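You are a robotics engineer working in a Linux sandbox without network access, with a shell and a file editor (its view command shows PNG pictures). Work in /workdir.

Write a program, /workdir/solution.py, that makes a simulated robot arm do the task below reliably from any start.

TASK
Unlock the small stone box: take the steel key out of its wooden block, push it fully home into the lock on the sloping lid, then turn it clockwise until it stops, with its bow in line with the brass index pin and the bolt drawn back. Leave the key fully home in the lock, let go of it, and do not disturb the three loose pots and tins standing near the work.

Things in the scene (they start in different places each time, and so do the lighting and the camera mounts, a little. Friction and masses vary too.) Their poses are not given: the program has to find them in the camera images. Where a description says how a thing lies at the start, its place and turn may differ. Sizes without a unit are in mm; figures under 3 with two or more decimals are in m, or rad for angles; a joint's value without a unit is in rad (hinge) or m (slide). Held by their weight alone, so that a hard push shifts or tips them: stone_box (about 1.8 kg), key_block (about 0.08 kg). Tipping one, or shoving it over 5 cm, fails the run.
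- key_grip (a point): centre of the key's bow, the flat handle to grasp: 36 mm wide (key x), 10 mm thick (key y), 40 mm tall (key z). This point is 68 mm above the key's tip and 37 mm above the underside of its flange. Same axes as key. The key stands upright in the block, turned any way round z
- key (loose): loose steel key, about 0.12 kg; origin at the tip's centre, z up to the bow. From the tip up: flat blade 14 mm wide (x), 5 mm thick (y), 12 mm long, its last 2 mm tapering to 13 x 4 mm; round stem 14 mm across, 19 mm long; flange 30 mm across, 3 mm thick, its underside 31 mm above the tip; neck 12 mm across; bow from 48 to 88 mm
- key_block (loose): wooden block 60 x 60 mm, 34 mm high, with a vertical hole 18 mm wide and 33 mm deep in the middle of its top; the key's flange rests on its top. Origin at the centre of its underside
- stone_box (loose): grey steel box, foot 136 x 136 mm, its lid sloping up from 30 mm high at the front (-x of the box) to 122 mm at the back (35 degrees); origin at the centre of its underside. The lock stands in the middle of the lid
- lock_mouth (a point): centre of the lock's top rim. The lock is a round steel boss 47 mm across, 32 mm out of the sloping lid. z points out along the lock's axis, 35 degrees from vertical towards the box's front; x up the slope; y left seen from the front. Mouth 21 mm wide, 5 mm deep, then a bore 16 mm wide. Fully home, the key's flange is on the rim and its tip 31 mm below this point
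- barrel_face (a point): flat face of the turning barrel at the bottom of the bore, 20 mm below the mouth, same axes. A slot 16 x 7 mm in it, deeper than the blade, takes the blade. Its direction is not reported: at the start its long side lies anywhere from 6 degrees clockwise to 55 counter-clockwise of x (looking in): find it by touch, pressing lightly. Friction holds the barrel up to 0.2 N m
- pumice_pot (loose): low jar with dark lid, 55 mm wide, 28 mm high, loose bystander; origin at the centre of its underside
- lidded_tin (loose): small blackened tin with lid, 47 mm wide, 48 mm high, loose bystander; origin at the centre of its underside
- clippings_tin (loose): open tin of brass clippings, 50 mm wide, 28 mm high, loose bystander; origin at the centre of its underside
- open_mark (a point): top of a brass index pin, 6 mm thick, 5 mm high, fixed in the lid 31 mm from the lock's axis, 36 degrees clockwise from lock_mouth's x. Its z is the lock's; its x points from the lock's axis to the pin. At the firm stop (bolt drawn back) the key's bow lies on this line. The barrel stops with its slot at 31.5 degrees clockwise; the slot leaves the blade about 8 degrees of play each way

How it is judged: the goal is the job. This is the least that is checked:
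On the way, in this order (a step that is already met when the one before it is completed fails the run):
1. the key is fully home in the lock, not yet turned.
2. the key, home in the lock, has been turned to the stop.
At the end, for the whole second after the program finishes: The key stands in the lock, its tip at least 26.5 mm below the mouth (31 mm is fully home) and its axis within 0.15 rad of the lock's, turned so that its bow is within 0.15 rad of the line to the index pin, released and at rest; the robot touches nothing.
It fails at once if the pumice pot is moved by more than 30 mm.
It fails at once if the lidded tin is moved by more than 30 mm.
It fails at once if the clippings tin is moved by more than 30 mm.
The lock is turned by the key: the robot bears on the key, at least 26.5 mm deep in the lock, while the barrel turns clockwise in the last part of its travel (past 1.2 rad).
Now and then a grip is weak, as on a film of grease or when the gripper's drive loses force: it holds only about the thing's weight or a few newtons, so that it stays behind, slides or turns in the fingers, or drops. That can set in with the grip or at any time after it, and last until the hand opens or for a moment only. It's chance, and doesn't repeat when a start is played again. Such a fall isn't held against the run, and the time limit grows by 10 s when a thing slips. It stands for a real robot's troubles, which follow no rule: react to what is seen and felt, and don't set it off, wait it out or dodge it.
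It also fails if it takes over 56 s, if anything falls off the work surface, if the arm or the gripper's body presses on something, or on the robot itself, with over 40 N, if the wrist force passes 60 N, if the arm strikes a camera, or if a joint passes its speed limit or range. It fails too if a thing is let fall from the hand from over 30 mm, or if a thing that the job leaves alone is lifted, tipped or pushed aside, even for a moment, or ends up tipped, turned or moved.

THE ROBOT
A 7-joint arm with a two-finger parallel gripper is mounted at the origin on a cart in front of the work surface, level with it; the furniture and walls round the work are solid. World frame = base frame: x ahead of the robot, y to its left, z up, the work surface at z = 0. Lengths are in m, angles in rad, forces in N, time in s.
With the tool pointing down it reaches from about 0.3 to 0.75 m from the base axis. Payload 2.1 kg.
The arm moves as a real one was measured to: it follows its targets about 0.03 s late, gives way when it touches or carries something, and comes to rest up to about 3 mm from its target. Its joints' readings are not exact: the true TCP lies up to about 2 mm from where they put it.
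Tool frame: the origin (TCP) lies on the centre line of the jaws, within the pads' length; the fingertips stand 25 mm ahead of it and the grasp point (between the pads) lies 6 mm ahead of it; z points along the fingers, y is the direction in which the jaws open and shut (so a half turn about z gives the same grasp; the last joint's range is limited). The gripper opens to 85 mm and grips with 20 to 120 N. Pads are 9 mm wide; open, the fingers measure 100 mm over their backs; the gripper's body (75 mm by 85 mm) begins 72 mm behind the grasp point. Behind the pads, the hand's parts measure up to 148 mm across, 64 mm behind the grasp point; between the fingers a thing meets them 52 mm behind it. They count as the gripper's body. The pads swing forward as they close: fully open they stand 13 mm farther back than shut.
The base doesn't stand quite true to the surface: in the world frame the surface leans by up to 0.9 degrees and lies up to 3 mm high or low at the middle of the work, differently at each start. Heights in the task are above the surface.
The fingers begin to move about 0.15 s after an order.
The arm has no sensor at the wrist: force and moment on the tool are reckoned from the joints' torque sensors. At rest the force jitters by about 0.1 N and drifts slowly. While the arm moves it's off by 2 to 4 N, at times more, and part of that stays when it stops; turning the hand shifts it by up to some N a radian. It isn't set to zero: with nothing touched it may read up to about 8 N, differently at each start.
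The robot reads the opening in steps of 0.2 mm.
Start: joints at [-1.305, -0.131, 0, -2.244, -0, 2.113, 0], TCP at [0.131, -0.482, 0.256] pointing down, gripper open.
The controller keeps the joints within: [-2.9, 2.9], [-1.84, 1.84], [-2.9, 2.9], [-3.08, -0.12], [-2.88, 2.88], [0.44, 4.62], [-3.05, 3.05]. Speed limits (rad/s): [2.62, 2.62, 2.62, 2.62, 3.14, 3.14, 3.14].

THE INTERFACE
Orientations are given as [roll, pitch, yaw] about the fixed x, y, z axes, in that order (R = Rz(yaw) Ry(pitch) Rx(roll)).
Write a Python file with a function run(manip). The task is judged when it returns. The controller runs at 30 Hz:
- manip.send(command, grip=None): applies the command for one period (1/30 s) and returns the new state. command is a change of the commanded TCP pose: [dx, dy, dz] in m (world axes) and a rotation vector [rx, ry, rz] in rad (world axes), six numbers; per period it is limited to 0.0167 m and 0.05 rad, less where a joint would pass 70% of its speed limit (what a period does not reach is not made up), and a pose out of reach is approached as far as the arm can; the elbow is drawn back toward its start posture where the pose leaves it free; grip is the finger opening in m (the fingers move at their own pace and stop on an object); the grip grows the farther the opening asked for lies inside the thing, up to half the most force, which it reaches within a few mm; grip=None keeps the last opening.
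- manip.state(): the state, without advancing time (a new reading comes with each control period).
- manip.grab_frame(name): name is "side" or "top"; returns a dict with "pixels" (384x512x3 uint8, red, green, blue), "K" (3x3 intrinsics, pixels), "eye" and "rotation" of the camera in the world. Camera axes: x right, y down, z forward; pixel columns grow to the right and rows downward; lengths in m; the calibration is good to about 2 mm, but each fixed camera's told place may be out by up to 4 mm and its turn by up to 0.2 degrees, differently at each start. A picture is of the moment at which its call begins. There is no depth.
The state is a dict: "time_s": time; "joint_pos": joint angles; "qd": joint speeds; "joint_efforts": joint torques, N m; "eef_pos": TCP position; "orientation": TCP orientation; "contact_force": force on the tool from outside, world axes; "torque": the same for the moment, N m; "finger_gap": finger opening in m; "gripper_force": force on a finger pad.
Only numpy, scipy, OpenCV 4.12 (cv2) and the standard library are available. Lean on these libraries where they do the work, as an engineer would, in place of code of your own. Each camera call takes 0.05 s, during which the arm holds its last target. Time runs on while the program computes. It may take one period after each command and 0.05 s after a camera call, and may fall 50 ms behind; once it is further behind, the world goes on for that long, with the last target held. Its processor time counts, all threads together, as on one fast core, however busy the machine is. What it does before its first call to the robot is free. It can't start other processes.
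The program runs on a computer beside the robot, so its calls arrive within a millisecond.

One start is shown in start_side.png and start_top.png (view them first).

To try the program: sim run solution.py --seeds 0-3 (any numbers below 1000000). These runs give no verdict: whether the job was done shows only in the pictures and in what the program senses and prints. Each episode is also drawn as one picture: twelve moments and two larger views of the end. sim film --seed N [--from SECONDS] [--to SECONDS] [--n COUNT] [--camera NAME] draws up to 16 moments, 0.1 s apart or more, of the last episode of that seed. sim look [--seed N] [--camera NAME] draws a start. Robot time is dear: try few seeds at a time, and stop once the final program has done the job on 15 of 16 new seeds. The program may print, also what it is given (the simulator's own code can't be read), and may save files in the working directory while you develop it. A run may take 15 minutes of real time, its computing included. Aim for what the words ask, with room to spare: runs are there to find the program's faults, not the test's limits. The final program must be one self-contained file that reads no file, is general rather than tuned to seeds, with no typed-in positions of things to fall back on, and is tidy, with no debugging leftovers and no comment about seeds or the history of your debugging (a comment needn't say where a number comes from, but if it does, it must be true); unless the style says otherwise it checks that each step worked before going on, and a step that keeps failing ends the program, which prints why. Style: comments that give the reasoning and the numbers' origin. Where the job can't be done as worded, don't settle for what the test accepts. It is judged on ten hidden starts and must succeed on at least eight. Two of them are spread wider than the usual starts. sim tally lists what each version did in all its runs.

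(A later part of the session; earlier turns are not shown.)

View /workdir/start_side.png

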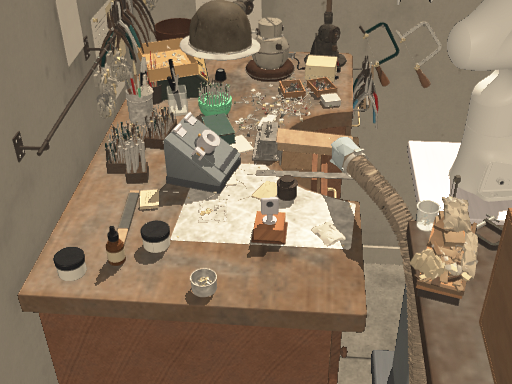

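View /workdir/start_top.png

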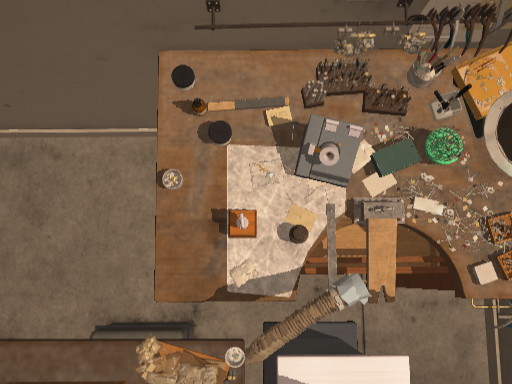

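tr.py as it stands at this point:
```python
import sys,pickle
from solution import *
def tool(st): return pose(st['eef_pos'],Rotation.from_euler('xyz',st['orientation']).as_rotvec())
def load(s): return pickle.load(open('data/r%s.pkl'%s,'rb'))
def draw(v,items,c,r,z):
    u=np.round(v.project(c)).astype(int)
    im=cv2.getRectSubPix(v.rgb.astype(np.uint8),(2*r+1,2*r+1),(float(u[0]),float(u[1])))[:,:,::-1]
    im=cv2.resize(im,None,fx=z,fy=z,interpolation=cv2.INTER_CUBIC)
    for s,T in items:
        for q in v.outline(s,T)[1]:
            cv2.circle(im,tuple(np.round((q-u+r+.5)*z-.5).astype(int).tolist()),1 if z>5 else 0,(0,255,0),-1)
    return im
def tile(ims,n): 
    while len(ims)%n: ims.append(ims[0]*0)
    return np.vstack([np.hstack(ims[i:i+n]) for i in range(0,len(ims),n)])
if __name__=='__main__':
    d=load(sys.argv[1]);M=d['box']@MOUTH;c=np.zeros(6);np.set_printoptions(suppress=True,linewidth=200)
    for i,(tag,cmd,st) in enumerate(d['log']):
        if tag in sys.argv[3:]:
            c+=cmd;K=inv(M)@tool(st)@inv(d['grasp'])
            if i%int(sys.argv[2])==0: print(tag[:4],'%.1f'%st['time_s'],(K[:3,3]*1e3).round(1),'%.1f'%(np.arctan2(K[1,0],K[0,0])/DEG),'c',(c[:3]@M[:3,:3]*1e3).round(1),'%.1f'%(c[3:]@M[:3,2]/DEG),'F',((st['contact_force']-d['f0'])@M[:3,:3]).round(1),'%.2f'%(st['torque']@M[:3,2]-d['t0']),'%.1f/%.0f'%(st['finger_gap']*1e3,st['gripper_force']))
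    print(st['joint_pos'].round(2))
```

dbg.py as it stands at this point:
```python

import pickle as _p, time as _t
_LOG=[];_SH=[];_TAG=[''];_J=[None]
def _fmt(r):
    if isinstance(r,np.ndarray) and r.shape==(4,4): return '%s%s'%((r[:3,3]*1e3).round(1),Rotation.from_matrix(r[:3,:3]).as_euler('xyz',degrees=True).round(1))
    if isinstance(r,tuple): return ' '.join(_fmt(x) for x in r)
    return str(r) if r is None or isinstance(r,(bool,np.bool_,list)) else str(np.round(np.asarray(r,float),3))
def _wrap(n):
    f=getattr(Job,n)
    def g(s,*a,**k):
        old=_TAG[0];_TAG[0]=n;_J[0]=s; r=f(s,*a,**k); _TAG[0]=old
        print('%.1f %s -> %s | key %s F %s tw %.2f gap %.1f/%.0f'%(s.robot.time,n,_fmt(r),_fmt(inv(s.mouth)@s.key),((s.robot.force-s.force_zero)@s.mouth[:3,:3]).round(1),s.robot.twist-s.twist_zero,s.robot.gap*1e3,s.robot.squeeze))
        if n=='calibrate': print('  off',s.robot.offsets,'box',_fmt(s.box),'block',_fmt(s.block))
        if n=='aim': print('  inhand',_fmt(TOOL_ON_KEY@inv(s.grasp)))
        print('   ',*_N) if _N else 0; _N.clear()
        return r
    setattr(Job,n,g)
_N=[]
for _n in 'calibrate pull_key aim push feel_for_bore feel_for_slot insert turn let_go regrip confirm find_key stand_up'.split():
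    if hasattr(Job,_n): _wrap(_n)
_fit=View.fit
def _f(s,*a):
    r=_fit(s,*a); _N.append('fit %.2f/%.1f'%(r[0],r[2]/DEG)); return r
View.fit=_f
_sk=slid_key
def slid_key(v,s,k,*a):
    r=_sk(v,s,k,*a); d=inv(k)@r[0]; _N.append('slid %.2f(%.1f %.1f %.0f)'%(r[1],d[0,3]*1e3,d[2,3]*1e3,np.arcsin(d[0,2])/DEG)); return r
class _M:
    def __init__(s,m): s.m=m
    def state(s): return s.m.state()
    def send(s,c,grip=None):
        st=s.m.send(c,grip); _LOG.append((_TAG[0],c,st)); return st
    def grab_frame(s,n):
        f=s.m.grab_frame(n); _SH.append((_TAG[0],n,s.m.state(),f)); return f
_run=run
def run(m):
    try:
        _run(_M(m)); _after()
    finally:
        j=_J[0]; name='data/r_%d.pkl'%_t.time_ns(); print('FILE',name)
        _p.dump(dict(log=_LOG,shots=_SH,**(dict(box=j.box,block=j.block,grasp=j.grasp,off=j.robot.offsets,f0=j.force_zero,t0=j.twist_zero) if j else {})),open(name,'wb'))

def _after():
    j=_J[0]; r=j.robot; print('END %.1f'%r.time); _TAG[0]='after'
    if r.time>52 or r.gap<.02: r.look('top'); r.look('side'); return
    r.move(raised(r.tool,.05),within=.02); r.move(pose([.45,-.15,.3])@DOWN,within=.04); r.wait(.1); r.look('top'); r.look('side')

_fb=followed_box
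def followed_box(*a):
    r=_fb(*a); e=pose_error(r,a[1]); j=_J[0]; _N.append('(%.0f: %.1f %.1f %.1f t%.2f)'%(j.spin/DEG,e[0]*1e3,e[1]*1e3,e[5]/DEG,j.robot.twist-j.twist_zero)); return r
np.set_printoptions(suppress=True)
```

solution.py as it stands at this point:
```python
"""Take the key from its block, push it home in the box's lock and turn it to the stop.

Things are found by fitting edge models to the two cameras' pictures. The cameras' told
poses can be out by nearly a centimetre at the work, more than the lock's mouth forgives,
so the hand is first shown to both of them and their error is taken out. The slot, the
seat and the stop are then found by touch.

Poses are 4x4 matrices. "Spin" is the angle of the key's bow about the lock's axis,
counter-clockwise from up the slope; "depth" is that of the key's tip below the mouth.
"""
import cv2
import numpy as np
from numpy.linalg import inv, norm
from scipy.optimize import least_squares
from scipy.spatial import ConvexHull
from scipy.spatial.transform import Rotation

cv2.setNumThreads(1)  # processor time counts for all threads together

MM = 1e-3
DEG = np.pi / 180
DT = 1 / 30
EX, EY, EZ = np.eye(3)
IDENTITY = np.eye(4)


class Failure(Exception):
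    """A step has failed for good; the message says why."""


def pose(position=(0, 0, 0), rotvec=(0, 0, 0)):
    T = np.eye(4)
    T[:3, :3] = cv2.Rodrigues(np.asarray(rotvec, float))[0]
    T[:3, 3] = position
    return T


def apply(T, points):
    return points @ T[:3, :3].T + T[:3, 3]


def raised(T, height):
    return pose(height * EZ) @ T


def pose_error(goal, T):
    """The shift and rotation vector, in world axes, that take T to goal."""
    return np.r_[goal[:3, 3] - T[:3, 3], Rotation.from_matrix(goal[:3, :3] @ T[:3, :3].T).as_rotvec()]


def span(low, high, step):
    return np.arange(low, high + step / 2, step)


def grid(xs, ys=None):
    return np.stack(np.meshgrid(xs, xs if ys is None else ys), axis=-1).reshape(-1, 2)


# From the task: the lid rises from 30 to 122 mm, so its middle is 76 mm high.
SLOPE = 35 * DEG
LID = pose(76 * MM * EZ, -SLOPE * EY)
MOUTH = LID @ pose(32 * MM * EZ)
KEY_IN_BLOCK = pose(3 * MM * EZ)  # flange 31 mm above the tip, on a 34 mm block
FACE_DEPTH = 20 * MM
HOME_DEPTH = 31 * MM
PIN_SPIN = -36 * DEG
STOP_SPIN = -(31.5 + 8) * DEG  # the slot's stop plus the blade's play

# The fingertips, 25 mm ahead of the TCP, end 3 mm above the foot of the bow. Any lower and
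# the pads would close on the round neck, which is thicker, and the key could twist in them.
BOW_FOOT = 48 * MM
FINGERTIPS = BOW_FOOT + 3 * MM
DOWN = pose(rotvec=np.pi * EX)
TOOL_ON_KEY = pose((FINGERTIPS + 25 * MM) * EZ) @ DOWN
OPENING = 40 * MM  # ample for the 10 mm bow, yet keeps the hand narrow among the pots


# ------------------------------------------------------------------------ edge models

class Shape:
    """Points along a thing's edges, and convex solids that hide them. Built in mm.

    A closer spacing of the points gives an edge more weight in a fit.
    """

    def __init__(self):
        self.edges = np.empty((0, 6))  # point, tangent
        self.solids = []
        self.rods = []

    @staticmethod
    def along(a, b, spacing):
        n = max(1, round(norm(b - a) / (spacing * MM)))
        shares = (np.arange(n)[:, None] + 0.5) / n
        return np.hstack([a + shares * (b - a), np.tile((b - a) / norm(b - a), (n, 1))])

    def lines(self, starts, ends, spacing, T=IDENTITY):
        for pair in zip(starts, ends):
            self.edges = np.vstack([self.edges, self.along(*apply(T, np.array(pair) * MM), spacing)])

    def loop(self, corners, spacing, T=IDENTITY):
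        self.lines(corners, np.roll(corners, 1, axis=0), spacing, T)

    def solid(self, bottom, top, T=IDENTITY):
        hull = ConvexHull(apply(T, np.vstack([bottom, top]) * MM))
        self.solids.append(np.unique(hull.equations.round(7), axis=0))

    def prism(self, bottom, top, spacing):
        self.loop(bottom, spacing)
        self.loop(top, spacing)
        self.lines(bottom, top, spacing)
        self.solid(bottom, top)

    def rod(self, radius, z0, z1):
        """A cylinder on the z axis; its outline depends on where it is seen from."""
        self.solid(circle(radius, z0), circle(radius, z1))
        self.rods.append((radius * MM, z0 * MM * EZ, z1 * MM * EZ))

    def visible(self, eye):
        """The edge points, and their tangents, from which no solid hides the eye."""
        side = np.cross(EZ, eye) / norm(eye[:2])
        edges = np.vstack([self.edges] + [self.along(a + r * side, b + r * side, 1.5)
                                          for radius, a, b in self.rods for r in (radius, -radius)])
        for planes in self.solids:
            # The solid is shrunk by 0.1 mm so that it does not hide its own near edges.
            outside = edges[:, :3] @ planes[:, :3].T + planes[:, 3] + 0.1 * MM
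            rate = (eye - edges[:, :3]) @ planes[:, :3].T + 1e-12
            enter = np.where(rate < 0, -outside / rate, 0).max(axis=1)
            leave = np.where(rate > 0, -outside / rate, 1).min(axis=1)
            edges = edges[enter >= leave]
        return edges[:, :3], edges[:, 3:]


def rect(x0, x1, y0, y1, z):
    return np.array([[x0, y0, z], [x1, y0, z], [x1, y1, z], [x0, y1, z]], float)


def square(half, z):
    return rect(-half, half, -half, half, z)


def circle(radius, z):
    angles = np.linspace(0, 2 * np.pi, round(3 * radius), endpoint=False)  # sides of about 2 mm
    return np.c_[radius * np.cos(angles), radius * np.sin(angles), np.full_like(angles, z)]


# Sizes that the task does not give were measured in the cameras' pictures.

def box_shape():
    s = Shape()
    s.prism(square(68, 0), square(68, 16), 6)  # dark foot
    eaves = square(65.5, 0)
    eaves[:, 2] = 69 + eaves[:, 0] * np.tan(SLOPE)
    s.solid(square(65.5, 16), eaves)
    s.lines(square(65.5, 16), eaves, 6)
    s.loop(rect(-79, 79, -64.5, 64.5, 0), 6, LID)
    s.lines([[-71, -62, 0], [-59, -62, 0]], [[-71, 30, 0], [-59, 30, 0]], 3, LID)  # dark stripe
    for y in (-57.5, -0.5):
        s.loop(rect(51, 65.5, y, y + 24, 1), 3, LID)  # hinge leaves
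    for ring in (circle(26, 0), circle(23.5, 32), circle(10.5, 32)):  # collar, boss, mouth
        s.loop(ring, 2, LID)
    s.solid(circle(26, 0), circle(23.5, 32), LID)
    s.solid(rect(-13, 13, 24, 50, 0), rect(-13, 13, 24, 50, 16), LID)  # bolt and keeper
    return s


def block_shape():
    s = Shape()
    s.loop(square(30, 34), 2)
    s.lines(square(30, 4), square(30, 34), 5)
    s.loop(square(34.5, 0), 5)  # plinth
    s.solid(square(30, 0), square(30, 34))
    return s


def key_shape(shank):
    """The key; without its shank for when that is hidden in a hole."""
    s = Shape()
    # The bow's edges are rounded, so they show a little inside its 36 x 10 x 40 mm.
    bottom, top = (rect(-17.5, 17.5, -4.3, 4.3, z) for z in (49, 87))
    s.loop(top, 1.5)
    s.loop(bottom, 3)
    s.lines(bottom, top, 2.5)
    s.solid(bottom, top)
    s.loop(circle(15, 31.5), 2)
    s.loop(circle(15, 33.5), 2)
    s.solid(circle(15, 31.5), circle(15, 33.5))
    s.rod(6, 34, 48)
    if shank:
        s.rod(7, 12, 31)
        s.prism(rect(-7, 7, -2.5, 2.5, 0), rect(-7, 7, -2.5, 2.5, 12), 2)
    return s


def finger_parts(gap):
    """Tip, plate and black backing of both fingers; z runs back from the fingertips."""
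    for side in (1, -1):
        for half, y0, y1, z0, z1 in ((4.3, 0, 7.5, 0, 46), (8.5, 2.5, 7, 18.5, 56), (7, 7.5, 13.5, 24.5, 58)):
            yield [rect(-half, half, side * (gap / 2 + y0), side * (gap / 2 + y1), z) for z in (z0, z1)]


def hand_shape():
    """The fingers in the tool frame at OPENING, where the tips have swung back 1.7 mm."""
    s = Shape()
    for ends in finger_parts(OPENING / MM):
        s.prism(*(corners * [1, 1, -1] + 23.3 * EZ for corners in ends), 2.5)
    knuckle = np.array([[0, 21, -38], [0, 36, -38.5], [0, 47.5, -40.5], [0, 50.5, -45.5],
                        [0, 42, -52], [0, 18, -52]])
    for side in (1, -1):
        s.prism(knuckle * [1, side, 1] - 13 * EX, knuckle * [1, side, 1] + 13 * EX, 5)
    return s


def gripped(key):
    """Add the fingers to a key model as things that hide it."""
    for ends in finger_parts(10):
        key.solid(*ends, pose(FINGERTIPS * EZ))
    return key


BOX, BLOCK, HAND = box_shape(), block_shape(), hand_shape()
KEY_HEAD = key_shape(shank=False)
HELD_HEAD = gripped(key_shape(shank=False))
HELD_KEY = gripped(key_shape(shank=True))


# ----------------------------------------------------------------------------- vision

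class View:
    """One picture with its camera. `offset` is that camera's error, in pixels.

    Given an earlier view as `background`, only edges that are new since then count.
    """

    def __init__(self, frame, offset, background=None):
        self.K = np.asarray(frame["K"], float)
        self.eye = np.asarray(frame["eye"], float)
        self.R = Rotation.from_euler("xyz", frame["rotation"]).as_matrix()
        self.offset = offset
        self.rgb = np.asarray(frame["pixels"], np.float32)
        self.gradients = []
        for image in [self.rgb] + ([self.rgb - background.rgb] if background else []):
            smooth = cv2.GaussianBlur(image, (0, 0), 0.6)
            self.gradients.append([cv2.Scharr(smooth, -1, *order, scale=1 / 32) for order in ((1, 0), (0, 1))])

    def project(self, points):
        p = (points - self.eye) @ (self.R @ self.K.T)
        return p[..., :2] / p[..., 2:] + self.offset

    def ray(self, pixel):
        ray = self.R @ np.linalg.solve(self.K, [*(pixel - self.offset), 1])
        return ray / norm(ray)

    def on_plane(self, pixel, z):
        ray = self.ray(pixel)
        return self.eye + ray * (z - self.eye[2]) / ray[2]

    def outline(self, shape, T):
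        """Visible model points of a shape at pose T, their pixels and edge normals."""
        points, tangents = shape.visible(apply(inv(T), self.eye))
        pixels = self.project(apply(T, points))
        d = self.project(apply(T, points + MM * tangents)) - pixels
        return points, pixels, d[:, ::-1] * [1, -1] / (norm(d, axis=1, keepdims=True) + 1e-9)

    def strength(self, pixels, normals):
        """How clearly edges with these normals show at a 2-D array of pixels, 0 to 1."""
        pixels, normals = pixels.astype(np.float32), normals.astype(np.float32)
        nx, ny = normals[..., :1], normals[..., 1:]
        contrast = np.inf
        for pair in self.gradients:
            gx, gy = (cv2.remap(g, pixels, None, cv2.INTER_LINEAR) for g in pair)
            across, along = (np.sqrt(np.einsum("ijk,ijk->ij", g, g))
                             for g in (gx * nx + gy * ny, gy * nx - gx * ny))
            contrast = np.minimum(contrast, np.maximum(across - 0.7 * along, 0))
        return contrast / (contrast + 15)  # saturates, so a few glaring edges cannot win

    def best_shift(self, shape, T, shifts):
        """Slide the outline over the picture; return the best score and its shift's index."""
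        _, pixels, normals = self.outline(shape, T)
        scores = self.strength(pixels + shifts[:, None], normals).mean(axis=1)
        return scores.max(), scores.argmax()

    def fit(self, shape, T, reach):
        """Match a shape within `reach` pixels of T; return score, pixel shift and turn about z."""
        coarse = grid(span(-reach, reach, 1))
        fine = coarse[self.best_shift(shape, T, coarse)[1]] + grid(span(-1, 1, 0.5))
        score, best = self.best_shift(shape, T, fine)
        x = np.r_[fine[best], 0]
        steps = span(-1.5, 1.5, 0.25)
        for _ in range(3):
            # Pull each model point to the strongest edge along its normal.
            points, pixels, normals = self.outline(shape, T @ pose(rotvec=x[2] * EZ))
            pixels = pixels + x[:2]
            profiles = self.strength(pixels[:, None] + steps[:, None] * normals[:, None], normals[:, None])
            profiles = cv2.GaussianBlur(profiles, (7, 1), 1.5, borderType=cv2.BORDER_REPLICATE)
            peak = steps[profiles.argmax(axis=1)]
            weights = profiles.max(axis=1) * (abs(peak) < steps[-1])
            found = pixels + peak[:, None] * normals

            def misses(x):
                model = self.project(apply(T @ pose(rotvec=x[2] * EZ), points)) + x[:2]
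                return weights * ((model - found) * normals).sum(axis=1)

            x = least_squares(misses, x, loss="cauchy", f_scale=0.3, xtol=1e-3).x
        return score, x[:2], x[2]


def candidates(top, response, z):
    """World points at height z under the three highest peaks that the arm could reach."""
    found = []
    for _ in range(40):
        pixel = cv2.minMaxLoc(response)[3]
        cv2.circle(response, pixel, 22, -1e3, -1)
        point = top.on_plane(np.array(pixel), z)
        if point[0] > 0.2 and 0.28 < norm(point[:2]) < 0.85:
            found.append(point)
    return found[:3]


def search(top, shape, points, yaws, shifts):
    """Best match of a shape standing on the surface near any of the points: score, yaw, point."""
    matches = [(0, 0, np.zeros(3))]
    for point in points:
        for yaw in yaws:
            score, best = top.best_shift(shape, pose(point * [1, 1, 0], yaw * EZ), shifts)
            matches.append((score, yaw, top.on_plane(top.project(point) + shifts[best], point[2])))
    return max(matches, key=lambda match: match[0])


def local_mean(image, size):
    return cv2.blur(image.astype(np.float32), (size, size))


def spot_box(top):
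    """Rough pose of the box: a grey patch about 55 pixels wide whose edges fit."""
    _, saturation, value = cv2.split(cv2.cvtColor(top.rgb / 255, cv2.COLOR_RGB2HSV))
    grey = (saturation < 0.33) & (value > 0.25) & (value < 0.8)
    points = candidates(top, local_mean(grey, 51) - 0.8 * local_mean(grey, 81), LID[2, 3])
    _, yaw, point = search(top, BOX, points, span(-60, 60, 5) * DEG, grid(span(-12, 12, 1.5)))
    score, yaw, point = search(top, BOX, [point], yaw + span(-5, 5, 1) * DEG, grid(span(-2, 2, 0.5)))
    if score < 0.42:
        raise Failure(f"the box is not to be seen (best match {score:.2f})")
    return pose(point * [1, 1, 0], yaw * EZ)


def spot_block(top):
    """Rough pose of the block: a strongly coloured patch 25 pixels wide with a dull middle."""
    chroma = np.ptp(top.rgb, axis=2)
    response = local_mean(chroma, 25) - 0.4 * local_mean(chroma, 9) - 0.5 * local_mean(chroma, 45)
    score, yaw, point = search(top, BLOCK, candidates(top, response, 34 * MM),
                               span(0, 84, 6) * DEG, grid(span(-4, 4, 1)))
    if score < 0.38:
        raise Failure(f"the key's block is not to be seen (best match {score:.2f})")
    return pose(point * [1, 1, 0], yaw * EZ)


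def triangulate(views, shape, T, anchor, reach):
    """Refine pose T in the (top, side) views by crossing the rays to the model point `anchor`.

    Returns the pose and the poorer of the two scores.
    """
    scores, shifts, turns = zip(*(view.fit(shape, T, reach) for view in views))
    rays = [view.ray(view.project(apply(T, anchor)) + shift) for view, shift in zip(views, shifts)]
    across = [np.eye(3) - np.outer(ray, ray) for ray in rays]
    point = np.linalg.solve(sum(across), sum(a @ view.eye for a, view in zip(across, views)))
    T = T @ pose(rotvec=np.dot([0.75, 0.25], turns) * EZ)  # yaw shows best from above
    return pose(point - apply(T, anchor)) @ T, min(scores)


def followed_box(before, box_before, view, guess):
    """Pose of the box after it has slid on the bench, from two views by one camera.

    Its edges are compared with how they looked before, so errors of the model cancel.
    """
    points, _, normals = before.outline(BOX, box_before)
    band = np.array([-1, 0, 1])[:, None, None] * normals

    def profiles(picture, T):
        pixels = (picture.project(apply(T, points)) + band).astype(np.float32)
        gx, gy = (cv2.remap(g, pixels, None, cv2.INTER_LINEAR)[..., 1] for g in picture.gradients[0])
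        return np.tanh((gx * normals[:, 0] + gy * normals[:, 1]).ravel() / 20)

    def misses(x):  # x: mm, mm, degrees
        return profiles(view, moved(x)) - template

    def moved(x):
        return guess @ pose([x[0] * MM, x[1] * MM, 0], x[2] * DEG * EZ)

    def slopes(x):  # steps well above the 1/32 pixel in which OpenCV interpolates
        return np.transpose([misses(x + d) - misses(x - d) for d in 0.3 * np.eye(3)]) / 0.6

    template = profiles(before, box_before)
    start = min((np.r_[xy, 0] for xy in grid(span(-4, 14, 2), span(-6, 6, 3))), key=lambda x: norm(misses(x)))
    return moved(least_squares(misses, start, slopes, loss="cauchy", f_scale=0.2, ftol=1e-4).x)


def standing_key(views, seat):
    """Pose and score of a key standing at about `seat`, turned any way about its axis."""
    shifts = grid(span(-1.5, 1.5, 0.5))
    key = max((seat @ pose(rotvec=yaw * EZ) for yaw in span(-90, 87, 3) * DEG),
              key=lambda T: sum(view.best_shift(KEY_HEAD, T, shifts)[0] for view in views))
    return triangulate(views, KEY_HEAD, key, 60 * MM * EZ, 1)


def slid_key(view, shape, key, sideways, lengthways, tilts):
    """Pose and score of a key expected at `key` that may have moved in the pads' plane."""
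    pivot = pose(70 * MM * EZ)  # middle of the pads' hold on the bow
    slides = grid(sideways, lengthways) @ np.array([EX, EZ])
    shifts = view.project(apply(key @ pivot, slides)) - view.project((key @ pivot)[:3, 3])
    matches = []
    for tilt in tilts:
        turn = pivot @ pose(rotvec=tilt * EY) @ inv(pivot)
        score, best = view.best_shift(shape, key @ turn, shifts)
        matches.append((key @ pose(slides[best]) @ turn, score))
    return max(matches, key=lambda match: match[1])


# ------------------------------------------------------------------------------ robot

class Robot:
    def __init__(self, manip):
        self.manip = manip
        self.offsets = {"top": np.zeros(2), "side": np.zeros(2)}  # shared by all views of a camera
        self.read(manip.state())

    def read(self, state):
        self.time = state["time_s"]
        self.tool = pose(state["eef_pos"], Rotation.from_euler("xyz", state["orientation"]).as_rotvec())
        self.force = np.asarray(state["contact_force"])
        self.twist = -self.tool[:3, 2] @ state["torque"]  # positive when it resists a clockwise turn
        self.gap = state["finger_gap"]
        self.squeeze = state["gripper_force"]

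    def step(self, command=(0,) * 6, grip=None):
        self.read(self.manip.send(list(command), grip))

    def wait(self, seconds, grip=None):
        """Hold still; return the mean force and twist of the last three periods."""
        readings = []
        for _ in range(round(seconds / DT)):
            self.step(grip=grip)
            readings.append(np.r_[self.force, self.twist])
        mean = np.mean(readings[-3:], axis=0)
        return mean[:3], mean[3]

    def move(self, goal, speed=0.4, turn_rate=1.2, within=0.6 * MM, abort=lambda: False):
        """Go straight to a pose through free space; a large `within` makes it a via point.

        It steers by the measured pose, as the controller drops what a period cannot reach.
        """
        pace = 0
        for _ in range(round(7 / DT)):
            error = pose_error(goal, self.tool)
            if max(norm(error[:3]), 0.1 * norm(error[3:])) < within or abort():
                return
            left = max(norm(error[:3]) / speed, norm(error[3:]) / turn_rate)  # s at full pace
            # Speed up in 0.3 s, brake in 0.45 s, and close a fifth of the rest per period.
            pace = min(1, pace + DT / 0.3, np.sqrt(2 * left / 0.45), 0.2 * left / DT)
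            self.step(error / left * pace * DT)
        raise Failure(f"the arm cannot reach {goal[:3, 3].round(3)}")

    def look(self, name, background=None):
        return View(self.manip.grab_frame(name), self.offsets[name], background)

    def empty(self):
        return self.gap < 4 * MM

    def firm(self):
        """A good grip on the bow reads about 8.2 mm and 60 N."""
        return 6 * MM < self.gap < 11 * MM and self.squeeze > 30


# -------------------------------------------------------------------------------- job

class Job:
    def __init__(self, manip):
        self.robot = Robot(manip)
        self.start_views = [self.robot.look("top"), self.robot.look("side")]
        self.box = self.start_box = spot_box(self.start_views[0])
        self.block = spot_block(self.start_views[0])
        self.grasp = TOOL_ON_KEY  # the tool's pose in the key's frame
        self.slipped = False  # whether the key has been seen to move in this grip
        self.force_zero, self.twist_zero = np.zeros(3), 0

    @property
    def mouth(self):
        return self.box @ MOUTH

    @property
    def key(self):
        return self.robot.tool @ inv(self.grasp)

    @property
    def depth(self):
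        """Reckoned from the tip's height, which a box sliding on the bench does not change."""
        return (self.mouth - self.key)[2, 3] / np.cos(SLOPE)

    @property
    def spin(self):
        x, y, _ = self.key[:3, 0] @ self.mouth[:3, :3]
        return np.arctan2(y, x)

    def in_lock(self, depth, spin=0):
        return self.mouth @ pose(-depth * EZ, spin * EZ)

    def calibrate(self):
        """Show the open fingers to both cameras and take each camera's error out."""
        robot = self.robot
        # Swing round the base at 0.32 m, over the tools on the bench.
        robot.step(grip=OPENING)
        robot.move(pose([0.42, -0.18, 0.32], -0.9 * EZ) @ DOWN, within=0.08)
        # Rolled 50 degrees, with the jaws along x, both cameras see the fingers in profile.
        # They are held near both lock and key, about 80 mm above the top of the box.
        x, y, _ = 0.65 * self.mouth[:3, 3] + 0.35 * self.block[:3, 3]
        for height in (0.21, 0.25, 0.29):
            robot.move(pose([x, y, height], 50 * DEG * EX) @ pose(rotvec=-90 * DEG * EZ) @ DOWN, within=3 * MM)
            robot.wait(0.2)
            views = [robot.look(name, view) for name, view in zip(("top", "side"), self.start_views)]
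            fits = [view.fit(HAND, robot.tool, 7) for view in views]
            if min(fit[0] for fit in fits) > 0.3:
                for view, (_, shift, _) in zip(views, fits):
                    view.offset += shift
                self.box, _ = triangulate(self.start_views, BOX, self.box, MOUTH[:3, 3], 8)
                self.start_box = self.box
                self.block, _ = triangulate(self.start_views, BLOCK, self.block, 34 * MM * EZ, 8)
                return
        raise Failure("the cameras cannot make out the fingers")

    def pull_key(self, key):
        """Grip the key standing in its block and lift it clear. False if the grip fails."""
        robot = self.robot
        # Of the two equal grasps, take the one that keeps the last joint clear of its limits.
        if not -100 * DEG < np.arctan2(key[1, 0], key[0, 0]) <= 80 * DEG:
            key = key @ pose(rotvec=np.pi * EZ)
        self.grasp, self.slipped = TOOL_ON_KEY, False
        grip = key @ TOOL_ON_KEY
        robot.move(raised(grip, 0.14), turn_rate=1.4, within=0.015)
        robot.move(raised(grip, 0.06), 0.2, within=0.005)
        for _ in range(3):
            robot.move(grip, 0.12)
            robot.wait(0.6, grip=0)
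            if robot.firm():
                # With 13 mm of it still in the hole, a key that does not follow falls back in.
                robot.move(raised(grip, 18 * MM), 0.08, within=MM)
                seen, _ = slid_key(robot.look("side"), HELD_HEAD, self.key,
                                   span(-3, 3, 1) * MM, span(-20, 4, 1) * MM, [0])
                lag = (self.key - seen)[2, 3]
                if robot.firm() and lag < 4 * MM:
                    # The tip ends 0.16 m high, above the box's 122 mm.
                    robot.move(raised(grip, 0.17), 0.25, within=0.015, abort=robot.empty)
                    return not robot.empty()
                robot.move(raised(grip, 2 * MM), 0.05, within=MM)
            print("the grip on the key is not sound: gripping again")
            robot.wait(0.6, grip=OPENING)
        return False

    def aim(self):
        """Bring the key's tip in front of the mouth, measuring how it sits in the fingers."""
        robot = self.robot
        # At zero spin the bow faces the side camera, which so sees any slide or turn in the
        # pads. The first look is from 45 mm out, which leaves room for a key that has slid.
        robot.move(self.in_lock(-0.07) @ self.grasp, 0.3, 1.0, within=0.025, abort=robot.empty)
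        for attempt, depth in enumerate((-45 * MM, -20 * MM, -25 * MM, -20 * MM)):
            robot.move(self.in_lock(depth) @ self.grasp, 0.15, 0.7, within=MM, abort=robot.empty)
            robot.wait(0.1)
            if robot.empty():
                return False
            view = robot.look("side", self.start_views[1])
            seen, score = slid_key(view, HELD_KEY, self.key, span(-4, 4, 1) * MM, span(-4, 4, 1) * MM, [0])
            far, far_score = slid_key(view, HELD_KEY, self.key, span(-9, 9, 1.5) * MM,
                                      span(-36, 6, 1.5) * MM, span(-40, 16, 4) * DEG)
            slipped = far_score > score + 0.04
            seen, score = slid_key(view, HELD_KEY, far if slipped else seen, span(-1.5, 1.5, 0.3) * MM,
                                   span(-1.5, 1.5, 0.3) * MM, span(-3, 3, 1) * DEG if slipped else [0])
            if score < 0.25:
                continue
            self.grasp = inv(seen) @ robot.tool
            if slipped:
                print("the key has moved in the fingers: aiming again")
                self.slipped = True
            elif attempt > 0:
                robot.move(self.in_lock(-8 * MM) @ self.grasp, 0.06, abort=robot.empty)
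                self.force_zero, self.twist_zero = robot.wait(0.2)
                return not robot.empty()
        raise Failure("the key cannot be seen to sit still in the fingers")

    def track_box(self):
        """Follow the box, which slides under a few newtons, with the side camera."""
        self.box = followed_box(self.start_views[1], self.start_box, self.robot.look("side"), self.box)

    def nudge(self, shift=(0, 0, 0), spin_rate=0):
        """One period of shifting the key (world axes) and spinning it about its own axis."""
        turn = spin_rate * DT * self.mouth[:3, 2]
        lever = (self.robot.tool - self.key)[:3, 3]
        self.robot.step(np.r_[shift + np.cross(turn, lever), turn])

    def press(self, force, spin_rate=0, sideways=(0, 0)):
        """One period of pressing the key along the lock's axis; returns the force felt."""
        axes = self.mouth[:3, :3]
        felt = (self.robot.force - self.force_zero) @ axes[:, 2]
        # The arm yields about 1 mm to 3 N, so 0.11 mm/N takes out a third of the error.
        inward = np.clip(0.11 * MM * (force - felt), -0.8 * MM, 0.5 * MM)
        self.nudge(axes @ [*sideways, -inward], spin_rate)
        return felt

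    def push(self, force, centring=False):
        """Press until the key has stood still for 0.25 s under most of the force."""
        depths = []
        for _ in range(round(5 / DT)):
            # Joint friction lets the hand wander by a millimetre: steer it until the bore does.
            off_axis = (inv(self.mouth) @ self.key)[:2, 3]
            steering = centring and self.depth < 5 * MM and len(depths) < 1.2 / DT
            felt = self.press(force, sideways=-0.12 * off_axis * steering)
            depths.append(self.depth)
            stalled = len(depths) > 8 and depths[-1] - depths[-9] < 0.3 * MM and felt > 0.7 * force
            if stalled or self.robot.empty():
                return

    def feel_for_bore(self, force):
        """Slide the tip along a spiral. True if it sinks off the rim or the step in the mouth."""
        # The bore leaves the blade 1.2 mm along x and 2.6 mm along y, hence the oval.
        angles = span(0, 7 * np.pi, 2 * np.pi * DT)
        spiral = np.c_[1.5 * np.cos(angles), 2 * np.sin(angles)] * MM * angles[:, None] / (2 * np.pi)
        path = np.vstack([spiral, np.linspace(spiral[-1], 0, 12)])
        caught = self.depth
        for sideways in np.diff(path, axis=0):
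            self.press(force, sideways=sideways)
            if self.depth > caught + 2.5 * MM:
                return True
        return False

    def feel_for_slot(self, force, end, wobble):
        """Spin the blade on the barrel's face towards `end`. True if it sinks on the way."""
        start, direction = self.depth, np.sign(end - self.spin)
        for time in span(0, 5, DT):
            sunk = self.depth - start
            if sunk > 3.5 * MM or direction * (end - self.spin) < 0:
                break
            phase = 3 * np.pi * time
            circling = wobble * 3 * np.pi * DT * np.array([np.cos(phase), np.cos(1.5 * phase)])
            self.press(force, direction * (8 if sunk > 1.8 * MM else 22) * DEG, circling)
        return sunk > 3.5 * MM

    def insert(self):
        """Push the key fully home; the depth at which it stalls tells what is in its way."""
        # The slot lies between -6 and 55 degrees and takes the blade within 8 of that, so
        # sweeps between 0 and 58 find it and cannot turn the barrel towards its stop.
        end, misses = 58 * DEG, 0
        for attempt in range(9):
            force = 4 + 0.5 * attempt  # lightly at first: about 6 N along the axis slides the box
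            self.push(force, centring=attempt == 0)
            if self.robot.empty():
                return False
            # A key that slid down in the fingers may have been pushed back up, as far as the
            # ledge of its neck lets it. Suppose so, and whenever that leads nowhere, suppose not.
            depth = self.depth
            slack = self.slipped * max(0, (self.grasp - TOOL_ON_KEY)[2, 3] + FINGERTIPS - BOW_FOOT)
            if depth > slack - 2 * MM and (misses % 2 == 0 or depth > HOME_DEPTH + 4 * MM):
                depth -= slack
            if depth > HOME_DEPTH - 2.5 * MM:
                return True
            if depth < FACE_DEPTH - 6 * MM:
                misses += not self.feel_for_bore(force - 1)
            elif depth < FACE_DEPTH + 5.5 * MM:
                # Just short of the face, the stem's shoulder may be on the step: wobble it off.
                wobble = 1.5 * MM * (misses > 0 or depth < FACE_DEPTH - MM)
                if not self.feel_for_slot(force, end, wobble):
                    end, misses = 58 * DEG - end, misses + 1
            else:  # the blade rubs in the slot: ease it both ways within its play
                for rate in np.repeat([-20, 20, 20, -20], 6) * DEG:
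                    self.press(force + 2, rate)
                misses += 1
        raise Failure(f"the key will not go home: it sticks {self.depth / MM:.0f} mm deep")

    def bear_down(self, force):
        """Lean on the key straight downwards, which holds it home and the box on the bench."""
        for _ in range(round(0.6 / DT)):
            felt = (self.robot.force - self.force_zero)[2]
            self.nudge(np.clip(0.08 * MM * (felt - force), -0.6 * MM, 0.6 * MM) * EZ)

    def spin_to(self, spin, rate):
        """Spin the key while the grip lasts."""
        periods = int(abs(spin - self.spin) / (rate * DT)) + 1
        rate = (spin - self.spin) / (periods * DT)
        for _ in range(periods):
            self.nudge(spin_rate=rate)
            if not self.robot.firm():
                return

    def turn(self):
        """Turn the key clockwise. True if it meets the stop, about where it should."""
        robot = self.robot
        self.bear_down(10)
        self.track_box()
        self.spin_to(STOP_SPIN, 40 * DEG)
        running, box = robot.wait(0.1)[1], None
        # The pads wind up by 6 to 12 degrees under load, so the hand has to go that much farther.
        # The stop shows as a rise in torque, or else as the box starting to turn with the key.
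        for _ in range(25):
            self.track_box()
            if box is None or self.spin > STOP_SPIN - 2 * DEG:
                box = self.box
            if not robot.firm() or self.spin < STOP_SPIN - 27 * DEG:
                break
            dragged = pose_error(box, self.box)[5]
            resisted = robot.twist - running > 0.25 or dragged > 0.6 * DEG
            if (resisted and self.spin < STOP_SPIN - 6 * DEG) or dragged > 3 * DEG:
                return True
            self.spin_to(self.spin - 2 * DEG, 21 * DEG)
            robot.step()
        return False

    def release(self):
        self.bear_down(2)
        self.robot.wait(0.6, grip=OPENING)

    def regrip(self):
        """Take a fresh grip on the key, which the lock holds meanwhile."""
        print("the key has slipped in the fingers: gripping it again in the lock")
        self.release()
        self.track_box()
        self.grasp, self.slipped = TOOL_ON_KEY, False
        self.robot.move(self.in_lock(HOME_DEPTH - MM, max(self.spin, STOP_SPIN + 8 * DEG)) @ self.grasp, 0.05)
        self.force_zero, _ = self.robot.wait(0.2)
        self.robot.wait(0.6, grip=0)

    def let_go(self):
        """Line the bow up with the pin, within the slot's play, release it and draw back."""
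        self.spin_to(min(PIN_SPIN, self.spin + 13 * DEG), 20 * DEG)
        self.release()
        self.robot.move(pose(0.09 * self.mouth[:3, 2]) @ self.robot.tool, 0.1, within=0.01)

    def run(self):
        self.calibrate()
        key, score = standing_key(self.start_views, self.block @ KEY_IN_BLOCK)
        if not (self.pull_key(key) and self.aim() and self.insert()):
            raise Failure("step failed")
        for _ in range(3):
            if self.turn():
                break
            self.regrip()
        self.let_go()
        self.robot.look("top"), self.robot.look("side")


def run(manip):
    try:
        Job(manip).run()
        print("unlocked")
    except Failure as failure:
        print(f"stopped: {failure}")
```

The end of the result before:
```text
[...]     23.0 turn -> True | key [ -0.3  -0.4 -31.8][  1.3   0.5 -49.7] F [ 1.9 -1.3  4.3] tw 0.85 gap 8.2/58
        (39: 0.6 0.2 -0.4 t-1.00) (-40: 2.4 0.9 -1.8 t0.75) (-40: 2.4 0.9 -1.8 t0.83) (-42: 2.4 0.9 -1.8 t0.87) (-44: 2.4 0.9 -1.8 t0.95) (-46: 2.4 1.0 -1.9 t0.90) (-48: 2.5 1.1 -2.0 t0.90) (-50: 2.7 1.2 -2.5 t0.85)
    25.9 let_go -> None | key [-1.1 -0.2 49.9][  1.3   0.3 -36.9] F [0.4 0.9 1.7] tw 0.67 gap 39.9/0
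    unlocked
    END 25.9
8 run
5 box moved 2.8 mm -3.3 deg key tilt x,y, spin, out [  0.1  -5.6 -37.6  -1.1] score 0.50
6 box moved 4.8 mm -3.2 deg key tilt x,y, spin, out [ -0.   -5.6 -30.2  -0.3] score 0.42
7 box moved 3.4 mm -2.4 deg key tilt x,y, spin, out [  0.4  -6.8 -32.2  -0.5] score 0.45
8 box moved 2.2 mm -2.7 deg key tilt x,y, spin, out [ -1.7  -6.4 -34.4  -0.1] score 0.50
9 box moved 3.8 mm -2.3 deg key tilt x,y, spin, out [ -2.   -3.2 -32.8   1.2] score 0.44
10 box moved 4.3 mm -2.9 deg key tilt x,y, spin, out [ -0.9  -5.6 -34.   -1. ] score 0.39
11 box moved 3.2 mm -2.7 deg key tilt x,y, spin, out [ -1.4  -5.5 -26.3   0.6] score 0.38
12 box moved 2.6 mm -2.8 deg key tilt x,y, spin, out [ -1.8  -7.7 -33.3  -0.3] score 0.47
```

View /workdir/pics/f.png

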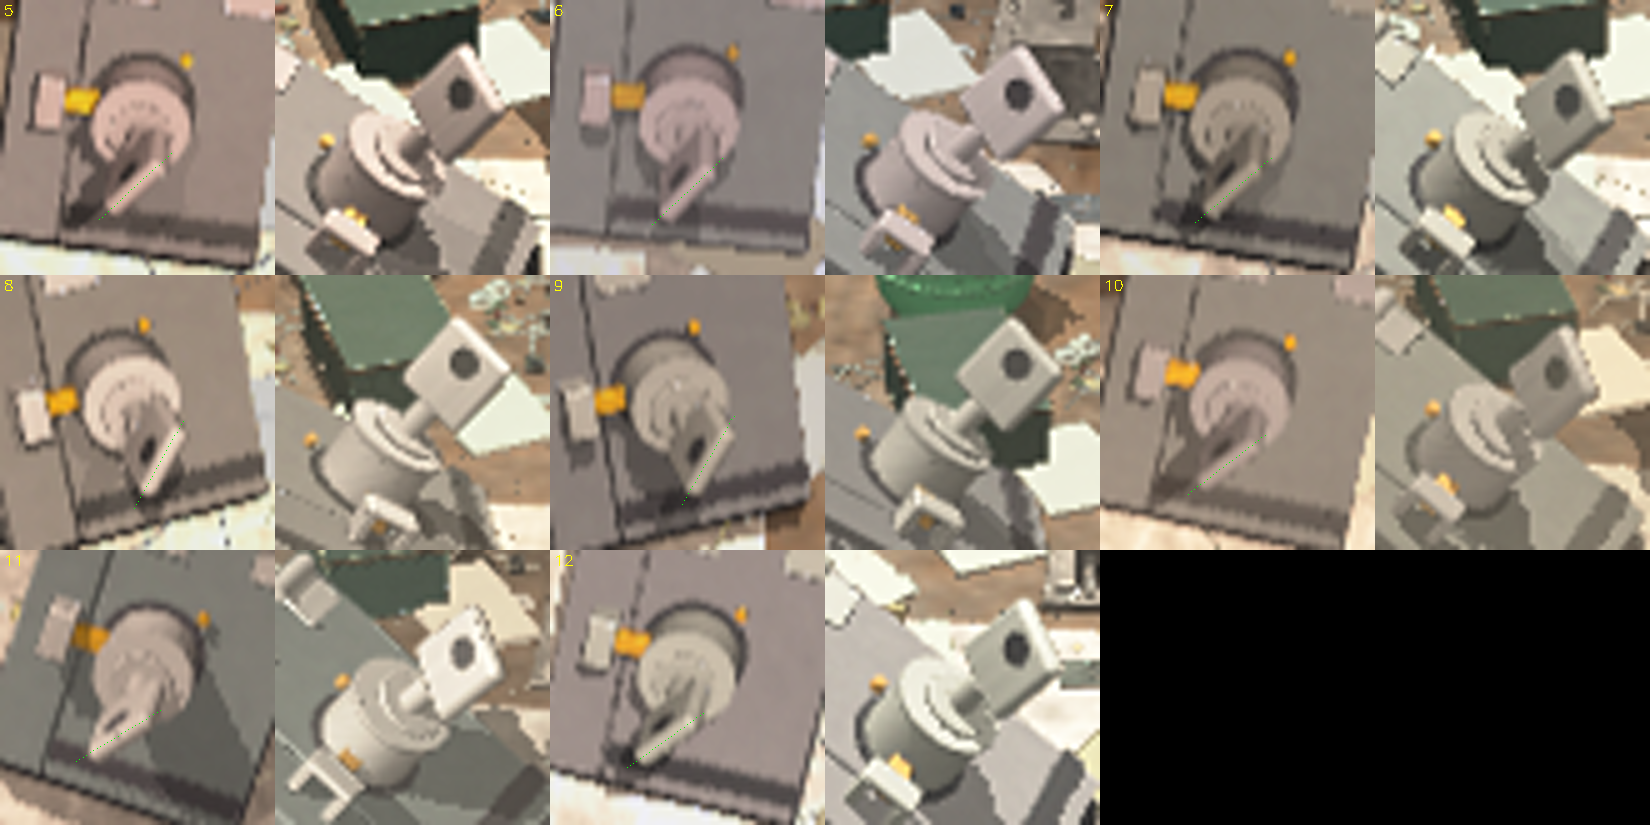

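```bash
cd /workdir; python3 - <<'E'
t=open('solution.py').read()
def sub(a,b,new):
    global t
    i=t.index(a); j=t.index(b,i) if b else len(t); t=t[:i]+new+t[j:]
def rep(a,b):
    global t
    assert a in t,a; t=t.replace(a,b)
rep("""The slot, the
seat and the stop are then found by touch.""","""The slot and
the seat are then found by touch. The stop is found by eye, when the box starts to follow
the key: the torque reading drifts by more than it takes to turn the whole box.""")
rep("PIN_SPIN = -36 * DEG","PIN_SPIN = -36 * DEG")
rep("end 3 mm above the foot of the bow. Any lower and\n# the pads","end 4.5 mm above the foot of the bow. Much lower\n# and the pads")
rep("which is thicker, and the key could twist in them.","which is thicker, and let the key twist.")
rep("BOW_FOOT + 3 * MM","BOW_FOOT + 4.5 * MM")
rep("among the pots\n","""among the pots
# Halfway round the base from the start: above the bench's tools, clear of both cameras' views.
ASIDE = pose([0.42, -0.18, 0.32], -0.9 * EZ) @ DOWN
""")
sub("def triangulate","def followed_box",'''def triangulate(views, shape, T, anchor, reach, yaw_weights=(0.75, 0.25)):
    """Refine pose T in the (top, side) views by crossing the rays to the model point `anchor`.

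    Yaw shows best from above, hence the weights.
    """
    _, shifts, turns = zip(*(view.fit(shape, T, reach) for view in views))
    expected = apply(T, anchor)
    pixels = [view.project(expected) + shift for view, shift in zip(views, shifts)]
    rays = [view.ray(pixel) for view, pixel in zip(views, pixels)]
    across = [np.eye(3) - np.outer(ray, ray) for ray in rays]
    point = np.linalg.solve(sum(across), sum(a @ view.eye for a, view in zip(across, views)))
    if abs(point[2] - expected[2]) > 12 * MM:
        # The surface cannot be that far out: the side view has matched something else.
        point = views[0].on_plane(pixels[0], expected[2])
    T = T @ pose(rotvec=np.dot(yaw_weights, turns) * EZ)
    return pose(point - apply(T, anchor)) @ T


''')
sub("def standing_key","def slid_key",'''def key_in_block(views, rough_block):
    """Pose of the key standing in its block, turned any way about its axis."""
    seat = triangulate(views, BLOCK, rough_block, 34 * MM * EZ, 8) @ KEY_IN_BLOCK
    shifts = grid(span(-1, 1, 0.5))  # the hole leaves the key 2 mm, about a pixel
    keys = [seat @ pose(rotvec=yaw * EZ) for yaw in span(0, 177.5, 2.5) * DEG]
    scores = [np.dot([0.7, 0.3], [view.best_shift(KEY_HEAD, key, shifts)[0] for view in views])
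              for key in keys]
    if max(scores) < 0.4:
        raise Failure(f"the key is not standing in its block (best match {max(scores):.2f})")
    # The bow is too small for the fine fit to improve on this yaw.
    return triangulate(views, KEY_HEAD, keys[np.argmax(scores)], 60 * MM * EZ, 1, yaw_weights=(0, 0))


''')
sub("        self.twist =","        self.gap =","")
rep('        self.time = state["time_s"]\n','')
sub("    def wait(","    def move(",'''    def wait(self, seconds, grip=None):
        for _ in range(round(seconds / DT)):
            self.step(grip=grip)

''')
rep("        pace = 0\n","        pace, free_force = 0, self.force\n")
rep("            left = max(norm(error[:3]) / speed",'''            if norm(self.force - free_force) > 35:
                raise Failure(f"the hand has run into something at {self.tool[:3, 3].round(3)}")
            left = max(norm(error[:3]) / speed''')
rep("        self.force_zero, self.twist_zero = np.zeros(3), 0\n","        self.force_zero = np.zeros(3)  # the force read in front of the lock, touching nothing\n")
sub("    def calibrate","    def track_box",'''    def calibrate(self):
        """Show the open fingers to both cameras and take each camera's error out."""
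        robot = self.robot
        robot.step(grip=OPENING)
        robot.move(ASIDE, within=0.08)
        # Rolled 50 degrees, with the jaws along x, both cameras see the fingers in profile.
        # They are held near both lock and key, well above the 122 mm of the box.
        x, y, _ = 0.65 * self.mouth[:3, 3] + 0.35 * self.block[:3, 3]
        profile = pose([x, y, 0], 50 * DEG * EX) @ pose(rotvec=-90 * DEG * EZ) @ DOWN
        for height in (0.21, 0.25, 0.29):  # another height gives another background
            robot.move(raised(profile, height), within=3 * MM)
            robot.wait(0.2)
            views = [robot.look(name, view) for name, view in zip(CAMERAS, self.start_views)]
            scores, shifts, _ = zip(*(view.fit(HAND, robot.tool, 8) for view in views))
            if min(scores) > 0.3:
                for view, shift in zip(views, shifts):
                    view.offset += shift
                self.box = self.start_box = triangulate(self.start_views, BOX, self.box, MOUTH[:3, 3], 8)
                return
        raise Failure("the cameras cannot make out the fingers")

    def key_lags(self):
        """Whether the side camera shows the key clearly below where the fingers took it."""
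        view, sideways = self.robot.look("side"), span(-3, 3, 1) * MM
        _, held = slid_key(view, HELD_HEAD, self.key, sideways, span(-4, 4, 1) * MM, [0])
        _, lagging = slid_key(view, HELD_HEAD, self.key, sideways, span(-20, -5, 1) * MM, [0])
        return lagging > held + 0.02

    def pull_key(self, key):
        """Grip the key standing in its block and lift it clear. False if the grip fails."""
        robot = self.robot
        # Of the two equal grasps, take the one that keeps the last joint clear of its limits.
        if not -100 * DEG < np.arctan2(key[1, 0], key[0, 0]) <= 80 * DEG:
            key = key @ pose(rotvec=np.pi * EZ)
        self.grasp, self.slipped = TOOL_ON_KEY, False
        grip = key @ TOOL_ON_KEY
        robot.move(raised(grip, 0.14), turn_rate=1.4, within=0.015)
        robot.move(raised(grip, 0.06), 0.2, within=0.005)
        for tries_left in (2, 1, 0):
            robot.move(grip, 0.12)
            robot.wait(0.6, grip=0)
            if robot.firm():
                # With 13 mm of it still in the hole, a key that does not follow falls back in.
                # On the last try a key that hangs low will do, as aim() allows for that.
                robot.move(raised(grip, 18 * MM), 0.08, within=MM)
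                if robot.firm() and not (tries_left and self.key_lags()):
                    # The tip ends about 0.16 m high, above the box.
                    robot.move(raised(grip, 0.17), 0.25, within=0.015, abort=robot.empty)
                    return not robot.empty()
                landed = robot.force[2] + 6
                robot.move(grip, 0.03, within=2 * MM, abort=lambda: robot.force[2] > landed)
            print("the grip on the key is not sound: gripping again")
            robot.wait(0.6, grip=OPENING)
        return False

    def aim(self):
        """Bring the key's tip in front of the mouth, measuring how it sits. False if it is lost."""
        robot = self.robot
        # At zero spin the bow faces the side camera, which so sees any slide or turn in the
        # pads. The first look is from 45 mm out, which leaves room for a key that has slid.
        robot.move(self.in_lock(-0.07) @ self.grasp, 0.3, 1.0, within=0.025, abort=robot.empty)
        for attempt, depth in enumerate((-45 * MM, -20 * MM, -25 * MM, -20 * MM)):
            robot.move(self.in_lock(depth) @ self.grasp, 0.15, 0.7, within=MM, abort=robot.empty)
            robot.wait(0.1)
            if robot.empty():
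                return False
            view = robot.look("side", self.start_views[1])
            near, fine = span(-4, 4, 1) * MM, span(-1.5, 1.5, 0.3) * MM
            seen, score = slid_key(view, HELD_KEY, self.key, near, near, [0])
            # A loose key can slide by the pads' hold on it, and swing until it hangs upright.
            far, far_score = slid_key(view, HELD_KEY, self.key, span(-12, 9, 1.5) * MM,
                                      span(-36, 6, 1.5) * MM, span(-16, 40, 4) * DEG)
            moved = far_score > score + 0.04
            seen, score = slid_key(view, HELD_KEY, far if moved else seen, fine, fine,
                                   span(-3, 3, 1) * DEG if moved else [0])
            if score < 0.2:
                continue
            self.grasp = inv(seen) @ robot.tool
            if moved:
                print("the key has moved in the fingers: aiming again")
                self.slipped = True
            elif attempt > 0:
                robot.move(self.in_lock(-8 * MM) @ self.grasp, 0.06, abort=robot.empty)
                robot.wait(0.2)
                self.force_zero = robot.force
                return not robot.empty()
        raise Failure("the key cannot be seen to sit still in the fingers")

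''')
sub("    def insert","    def bear_down",'''    def insert(self):
        """Push the key fully home; the depth at which it stalls tells what is in its way."""
        # A key that slid down in the fingers may get pushed back up, as far as the ledge of
        # its neck lets it. Suppose so at first, and once that leads nowhere, suppose not.
        slack = self.slipped * max(0, (self.grasp - TOOL_ON_KEY)[2, 3] + FINGERTIPS - BOW_FOOT)
        # The slot lies between -6 and 55 degrees and takes the blade within 8 of that, so
        # sweeps between 0 and 58 find it and cannot turn the barrel towards its stop.
        end, misses = 58 * DEG, 0
        for attempt in range(7):
            force = 4 + 0.5 * attempt  # lightly at first: about 6 N along the axis slides the box
            self.push(force, centring=attempt == 0)
            if self.robot.empty():
                break
            depth = self.depth
            pushed_back = 0 < slack < depth + 2 * MM and (misses == 0 or depth > HOME_DEPTH + 4 * MM)
            depth -= slack * pushed_back
            if depth > HOME_DEPTH - 3.5 * MM:  # depths are good to about 2.5 mm
                return True
            if misses == 3:
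                break
            if depth < FACE_DEPTH - 6 * MM:
                if not self.feel_for_bore(force - 1):
                    if not pushed_back:
                        break
                    misses += 1
            else:
                # Just short of the face, the stem's shoulder may be on the step: wobble it off.
                wobble = 1.5 * MM * (misses > 0 or depth < FACE_DEPTH - MM)
                if not self.feel_for_slot(force, end, wobble):
                    end, misses = 58 * DEG - end, misses + 1
        return False

    def draw_back(self, distance):
        away = pose(distance * self.mouth[:3, 2]) @ self.robot.tool
        self.robot.move(away, 0.08, within=0.01)

    def put_home(self):
        """Get the key that is in the hand fully home. False if it is lost on the way."""
        for _ in range(3):
            if not self.aim():
                return False
            if self.insert():
                return True
            print("the key does not go home: backing out to look again")
            self.draw_back(0.05)
            self.track_box()
        raise Failure("the key will not go home in the lock")

''')
sub("    def turn(",None,'''    def turn(self):
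        """Turn the key clockwise. True if it meets the stop, about where it should."""
        robot = self.robot
        self.bear_down(10)
        self.track_box()
        self.spin_to(STOP_SPIN, 40 * DEG)
        gap, box = robot.gap, None
        # Under load the key lags the hand by 7 to 18 degrees, so creep on until the stop
        # drags the box round or, should the box stand fast, prises the fingers apart.
        for _ in range(25):
            robot.step()
            self.track_box()
            if box is None or self.spin > STOP_SPIN - DEG:
                box = self.box
            if not robot.firm() or self.spin < STOP_SPIN - 30 * DEG:
                break
            dragged = pose_error(box, self.box)[5]
            resisted = dragged > 0.6 * DEG or robot.gap > gap + 0.6 * MM
            if (resisted and self.spin < STOP_SPIN - 7 * DEG) or dragged > 3 * DEG:
                return True
            self.spin_to(self.spin - 2 * DEG, 21 * DEG)
        return False

    def release(self):
        self.bear_down(2)  # or the arm would spring down as the fingers open
        self.robot.wait(0.6, grip=OPENING)

    def regrip(self):
        """Take a fresh grip on the key, which the lock holds meanwhile."""
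        print("the grip is no longer sound: gripping the key again in the lock")
        self.release()
        self.track_box()
        spin = max(self.spin, PIN_SPIN)
        self.grasp, self.slipped = TOOL_ON_KEY, False
        self.robot.move(self.in_lock(HOME_DEPTH - MM, spin) @ self.grasp, 0.05)
        self.robot.wait(0.2)
        self.force_zero = self.robot.force
        self.robot.wait(0.6, grip=0)

    def unlock(self):
        for attempt in range(3):
            if attempt or self.slipped or not self.robot.firm():
                self.regrip()
            if self.turn():
                return
        raise Failure("the key cannot be turned to the stop")

    def let_go(self):
        """Release the key, draw back and see that it stays home."""
        # Turning back unwinds the pads and leaves the bow near the pin, within the slot's play.
        self.spin_to(self.spin + 8 * DEG, 20 * DEG)
        self.release()
        self.draw_back(0.09)
        self.track_box()
        # The bore's clearance lets a free key lean about 6 degrees down the slope.
        leaning = self.in_lock(17 * MM) @ pose(rotvec=-6 * DEG * EY) @ pose(-14 * MM * EZ, PIN_SPIN * EZ)
        around = span(-3, 3, 1) * MM
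        _, score = slid_key(self.robot.look("side"), KEY_HEAD, leaning, around, around, [0])
        if score < 0.33:
            raise Failure(f"the released key is not seen at home in the lock (match {score:.2f})")

    def run(self):
        robot = self.robot
        self.calibrate()
        views = self.start_views
        for _ in range(3):
            if self.pull_key(key_in_block(views, self.block)) and self.put_home():
                break
            print("the key is not in the hand: looking for it")
            robot.step(grip=OPENING)
            robot.move(raised(robot.tool, 0.26 - robot.tool[2, 3]), within=0.03)
            robot.move(ASIDE, within=0.03)
            views = [robot.look(name) for name in CAMERAS]
            self.block = spot_block(views[0])
        else:
            raise Failure("the key keeps slipping out of the hand")
        self.unlock()
        self.let_go()


def run(manip):
    try:
        Job(manip).run()
        print("unlocked")
    except Failure as failure:
        print(f"stopped: {failure}")
''')
rep("IDENTITY = np.eye(4)\n",'IDENTITY = np.eye(4)\nCAMERAS = ("top", "side")\n')
rep('{"top": np.zeros(2), "side": np.zeros(2)}','{name: np.zeros(2) for name in CAMERAS}')
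rep('[self.robot.look("top"), self.robot.look("side")]','[self.robot.look(name) for name in CAMERAS]')
open('solution.py','w').write(t)
t=open('dbg.py').read()
t=t.replace("s.robot.twist-s.twist_zero,","").replace(" tw %.2f","").replace(",j.robot.twist-j.twist_zero",",j.robot.squeeze").replace("t%.2f)","%.0fN)").replace("s.robot.time","_LOG[-1][2]['time_s']").replace("r.time","_LOG[-1][2]['time_s']")
open('dbg.py','w').write(t)
t=open('fin.py').read().replace("b0,_=","b0=").replace("b,_=","b=");open('fin.py','w').write(t)
E
cat > t7.py <<'E'
from tr import *
def sc(views,b):
    seat = triangulate(views, BLOCK, b, 34 * MM * EZ, 8) @ KEY_IN_BLOCK
    return max(np.dot([.7,.3],[v.best_shift(KEY_HEAD,seat@pose(rotvec=y*EZ),grid(span(-1,1,.5)))[0] for v in views]) for y in span(0,177.5,2.5)*DEG)
for s in range(3,13):
    d=load(s); v0=[View(f,d['off'][n]) for tag,n,st,f in d['shots'][:2]]; v1=[View(f,d['off'][n]) for tag,n,st,f in d['shots'][-2:]]
    L=d['box']@MOUTH@pose(-.017*EZ)@pose(rotvec=-6 * DEG * EY) @ pose(-14 * MM * EZ, PIN_SPIN * EZ);a=span(-3,3,1)*MM
    print(s,'in block %.2f empty %.2f'%(sc(v0,spot_block(v0[0])),sc(v1,spot_block(v1[0]))),'in lock %.2f empty %.2f'%tuple(slid_key(v,KEY_HEAD,L,a,a,[0])[1] for v in (View(d['shots'][-3][3],d['off']['side']),v0[1])))
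E
python3 t7.py
```

```text
3 in block 0.59 empty 0.24 in lock 0.50 empty 0.26
4 in block 0.59 empty 0.22 in lock 0.46 empty 0.24
5 in block 0.66 empty 0.32 in lock 0.51 empty 0.34
6 in block 0.57 empty 0.26 in lock 0.44 empty 0.33
7 in block 0.58 empty 0.23 in lock 0.48 empty 0.34
8 in block 0.60 empty 0.25 in lock 0.56 empty 0.29
9 in block 0.63 empty 0.27 in lock 0.49 empty 0.28
10 in block 0.58 empty 0.22 in lock 0.40 empty 0.29
11 in block 0.62 empty 0.22 in lock 0.39 empty 0.19
12 in block 0.62 empty 0.24 in lock 0.49 empty 0.29
```

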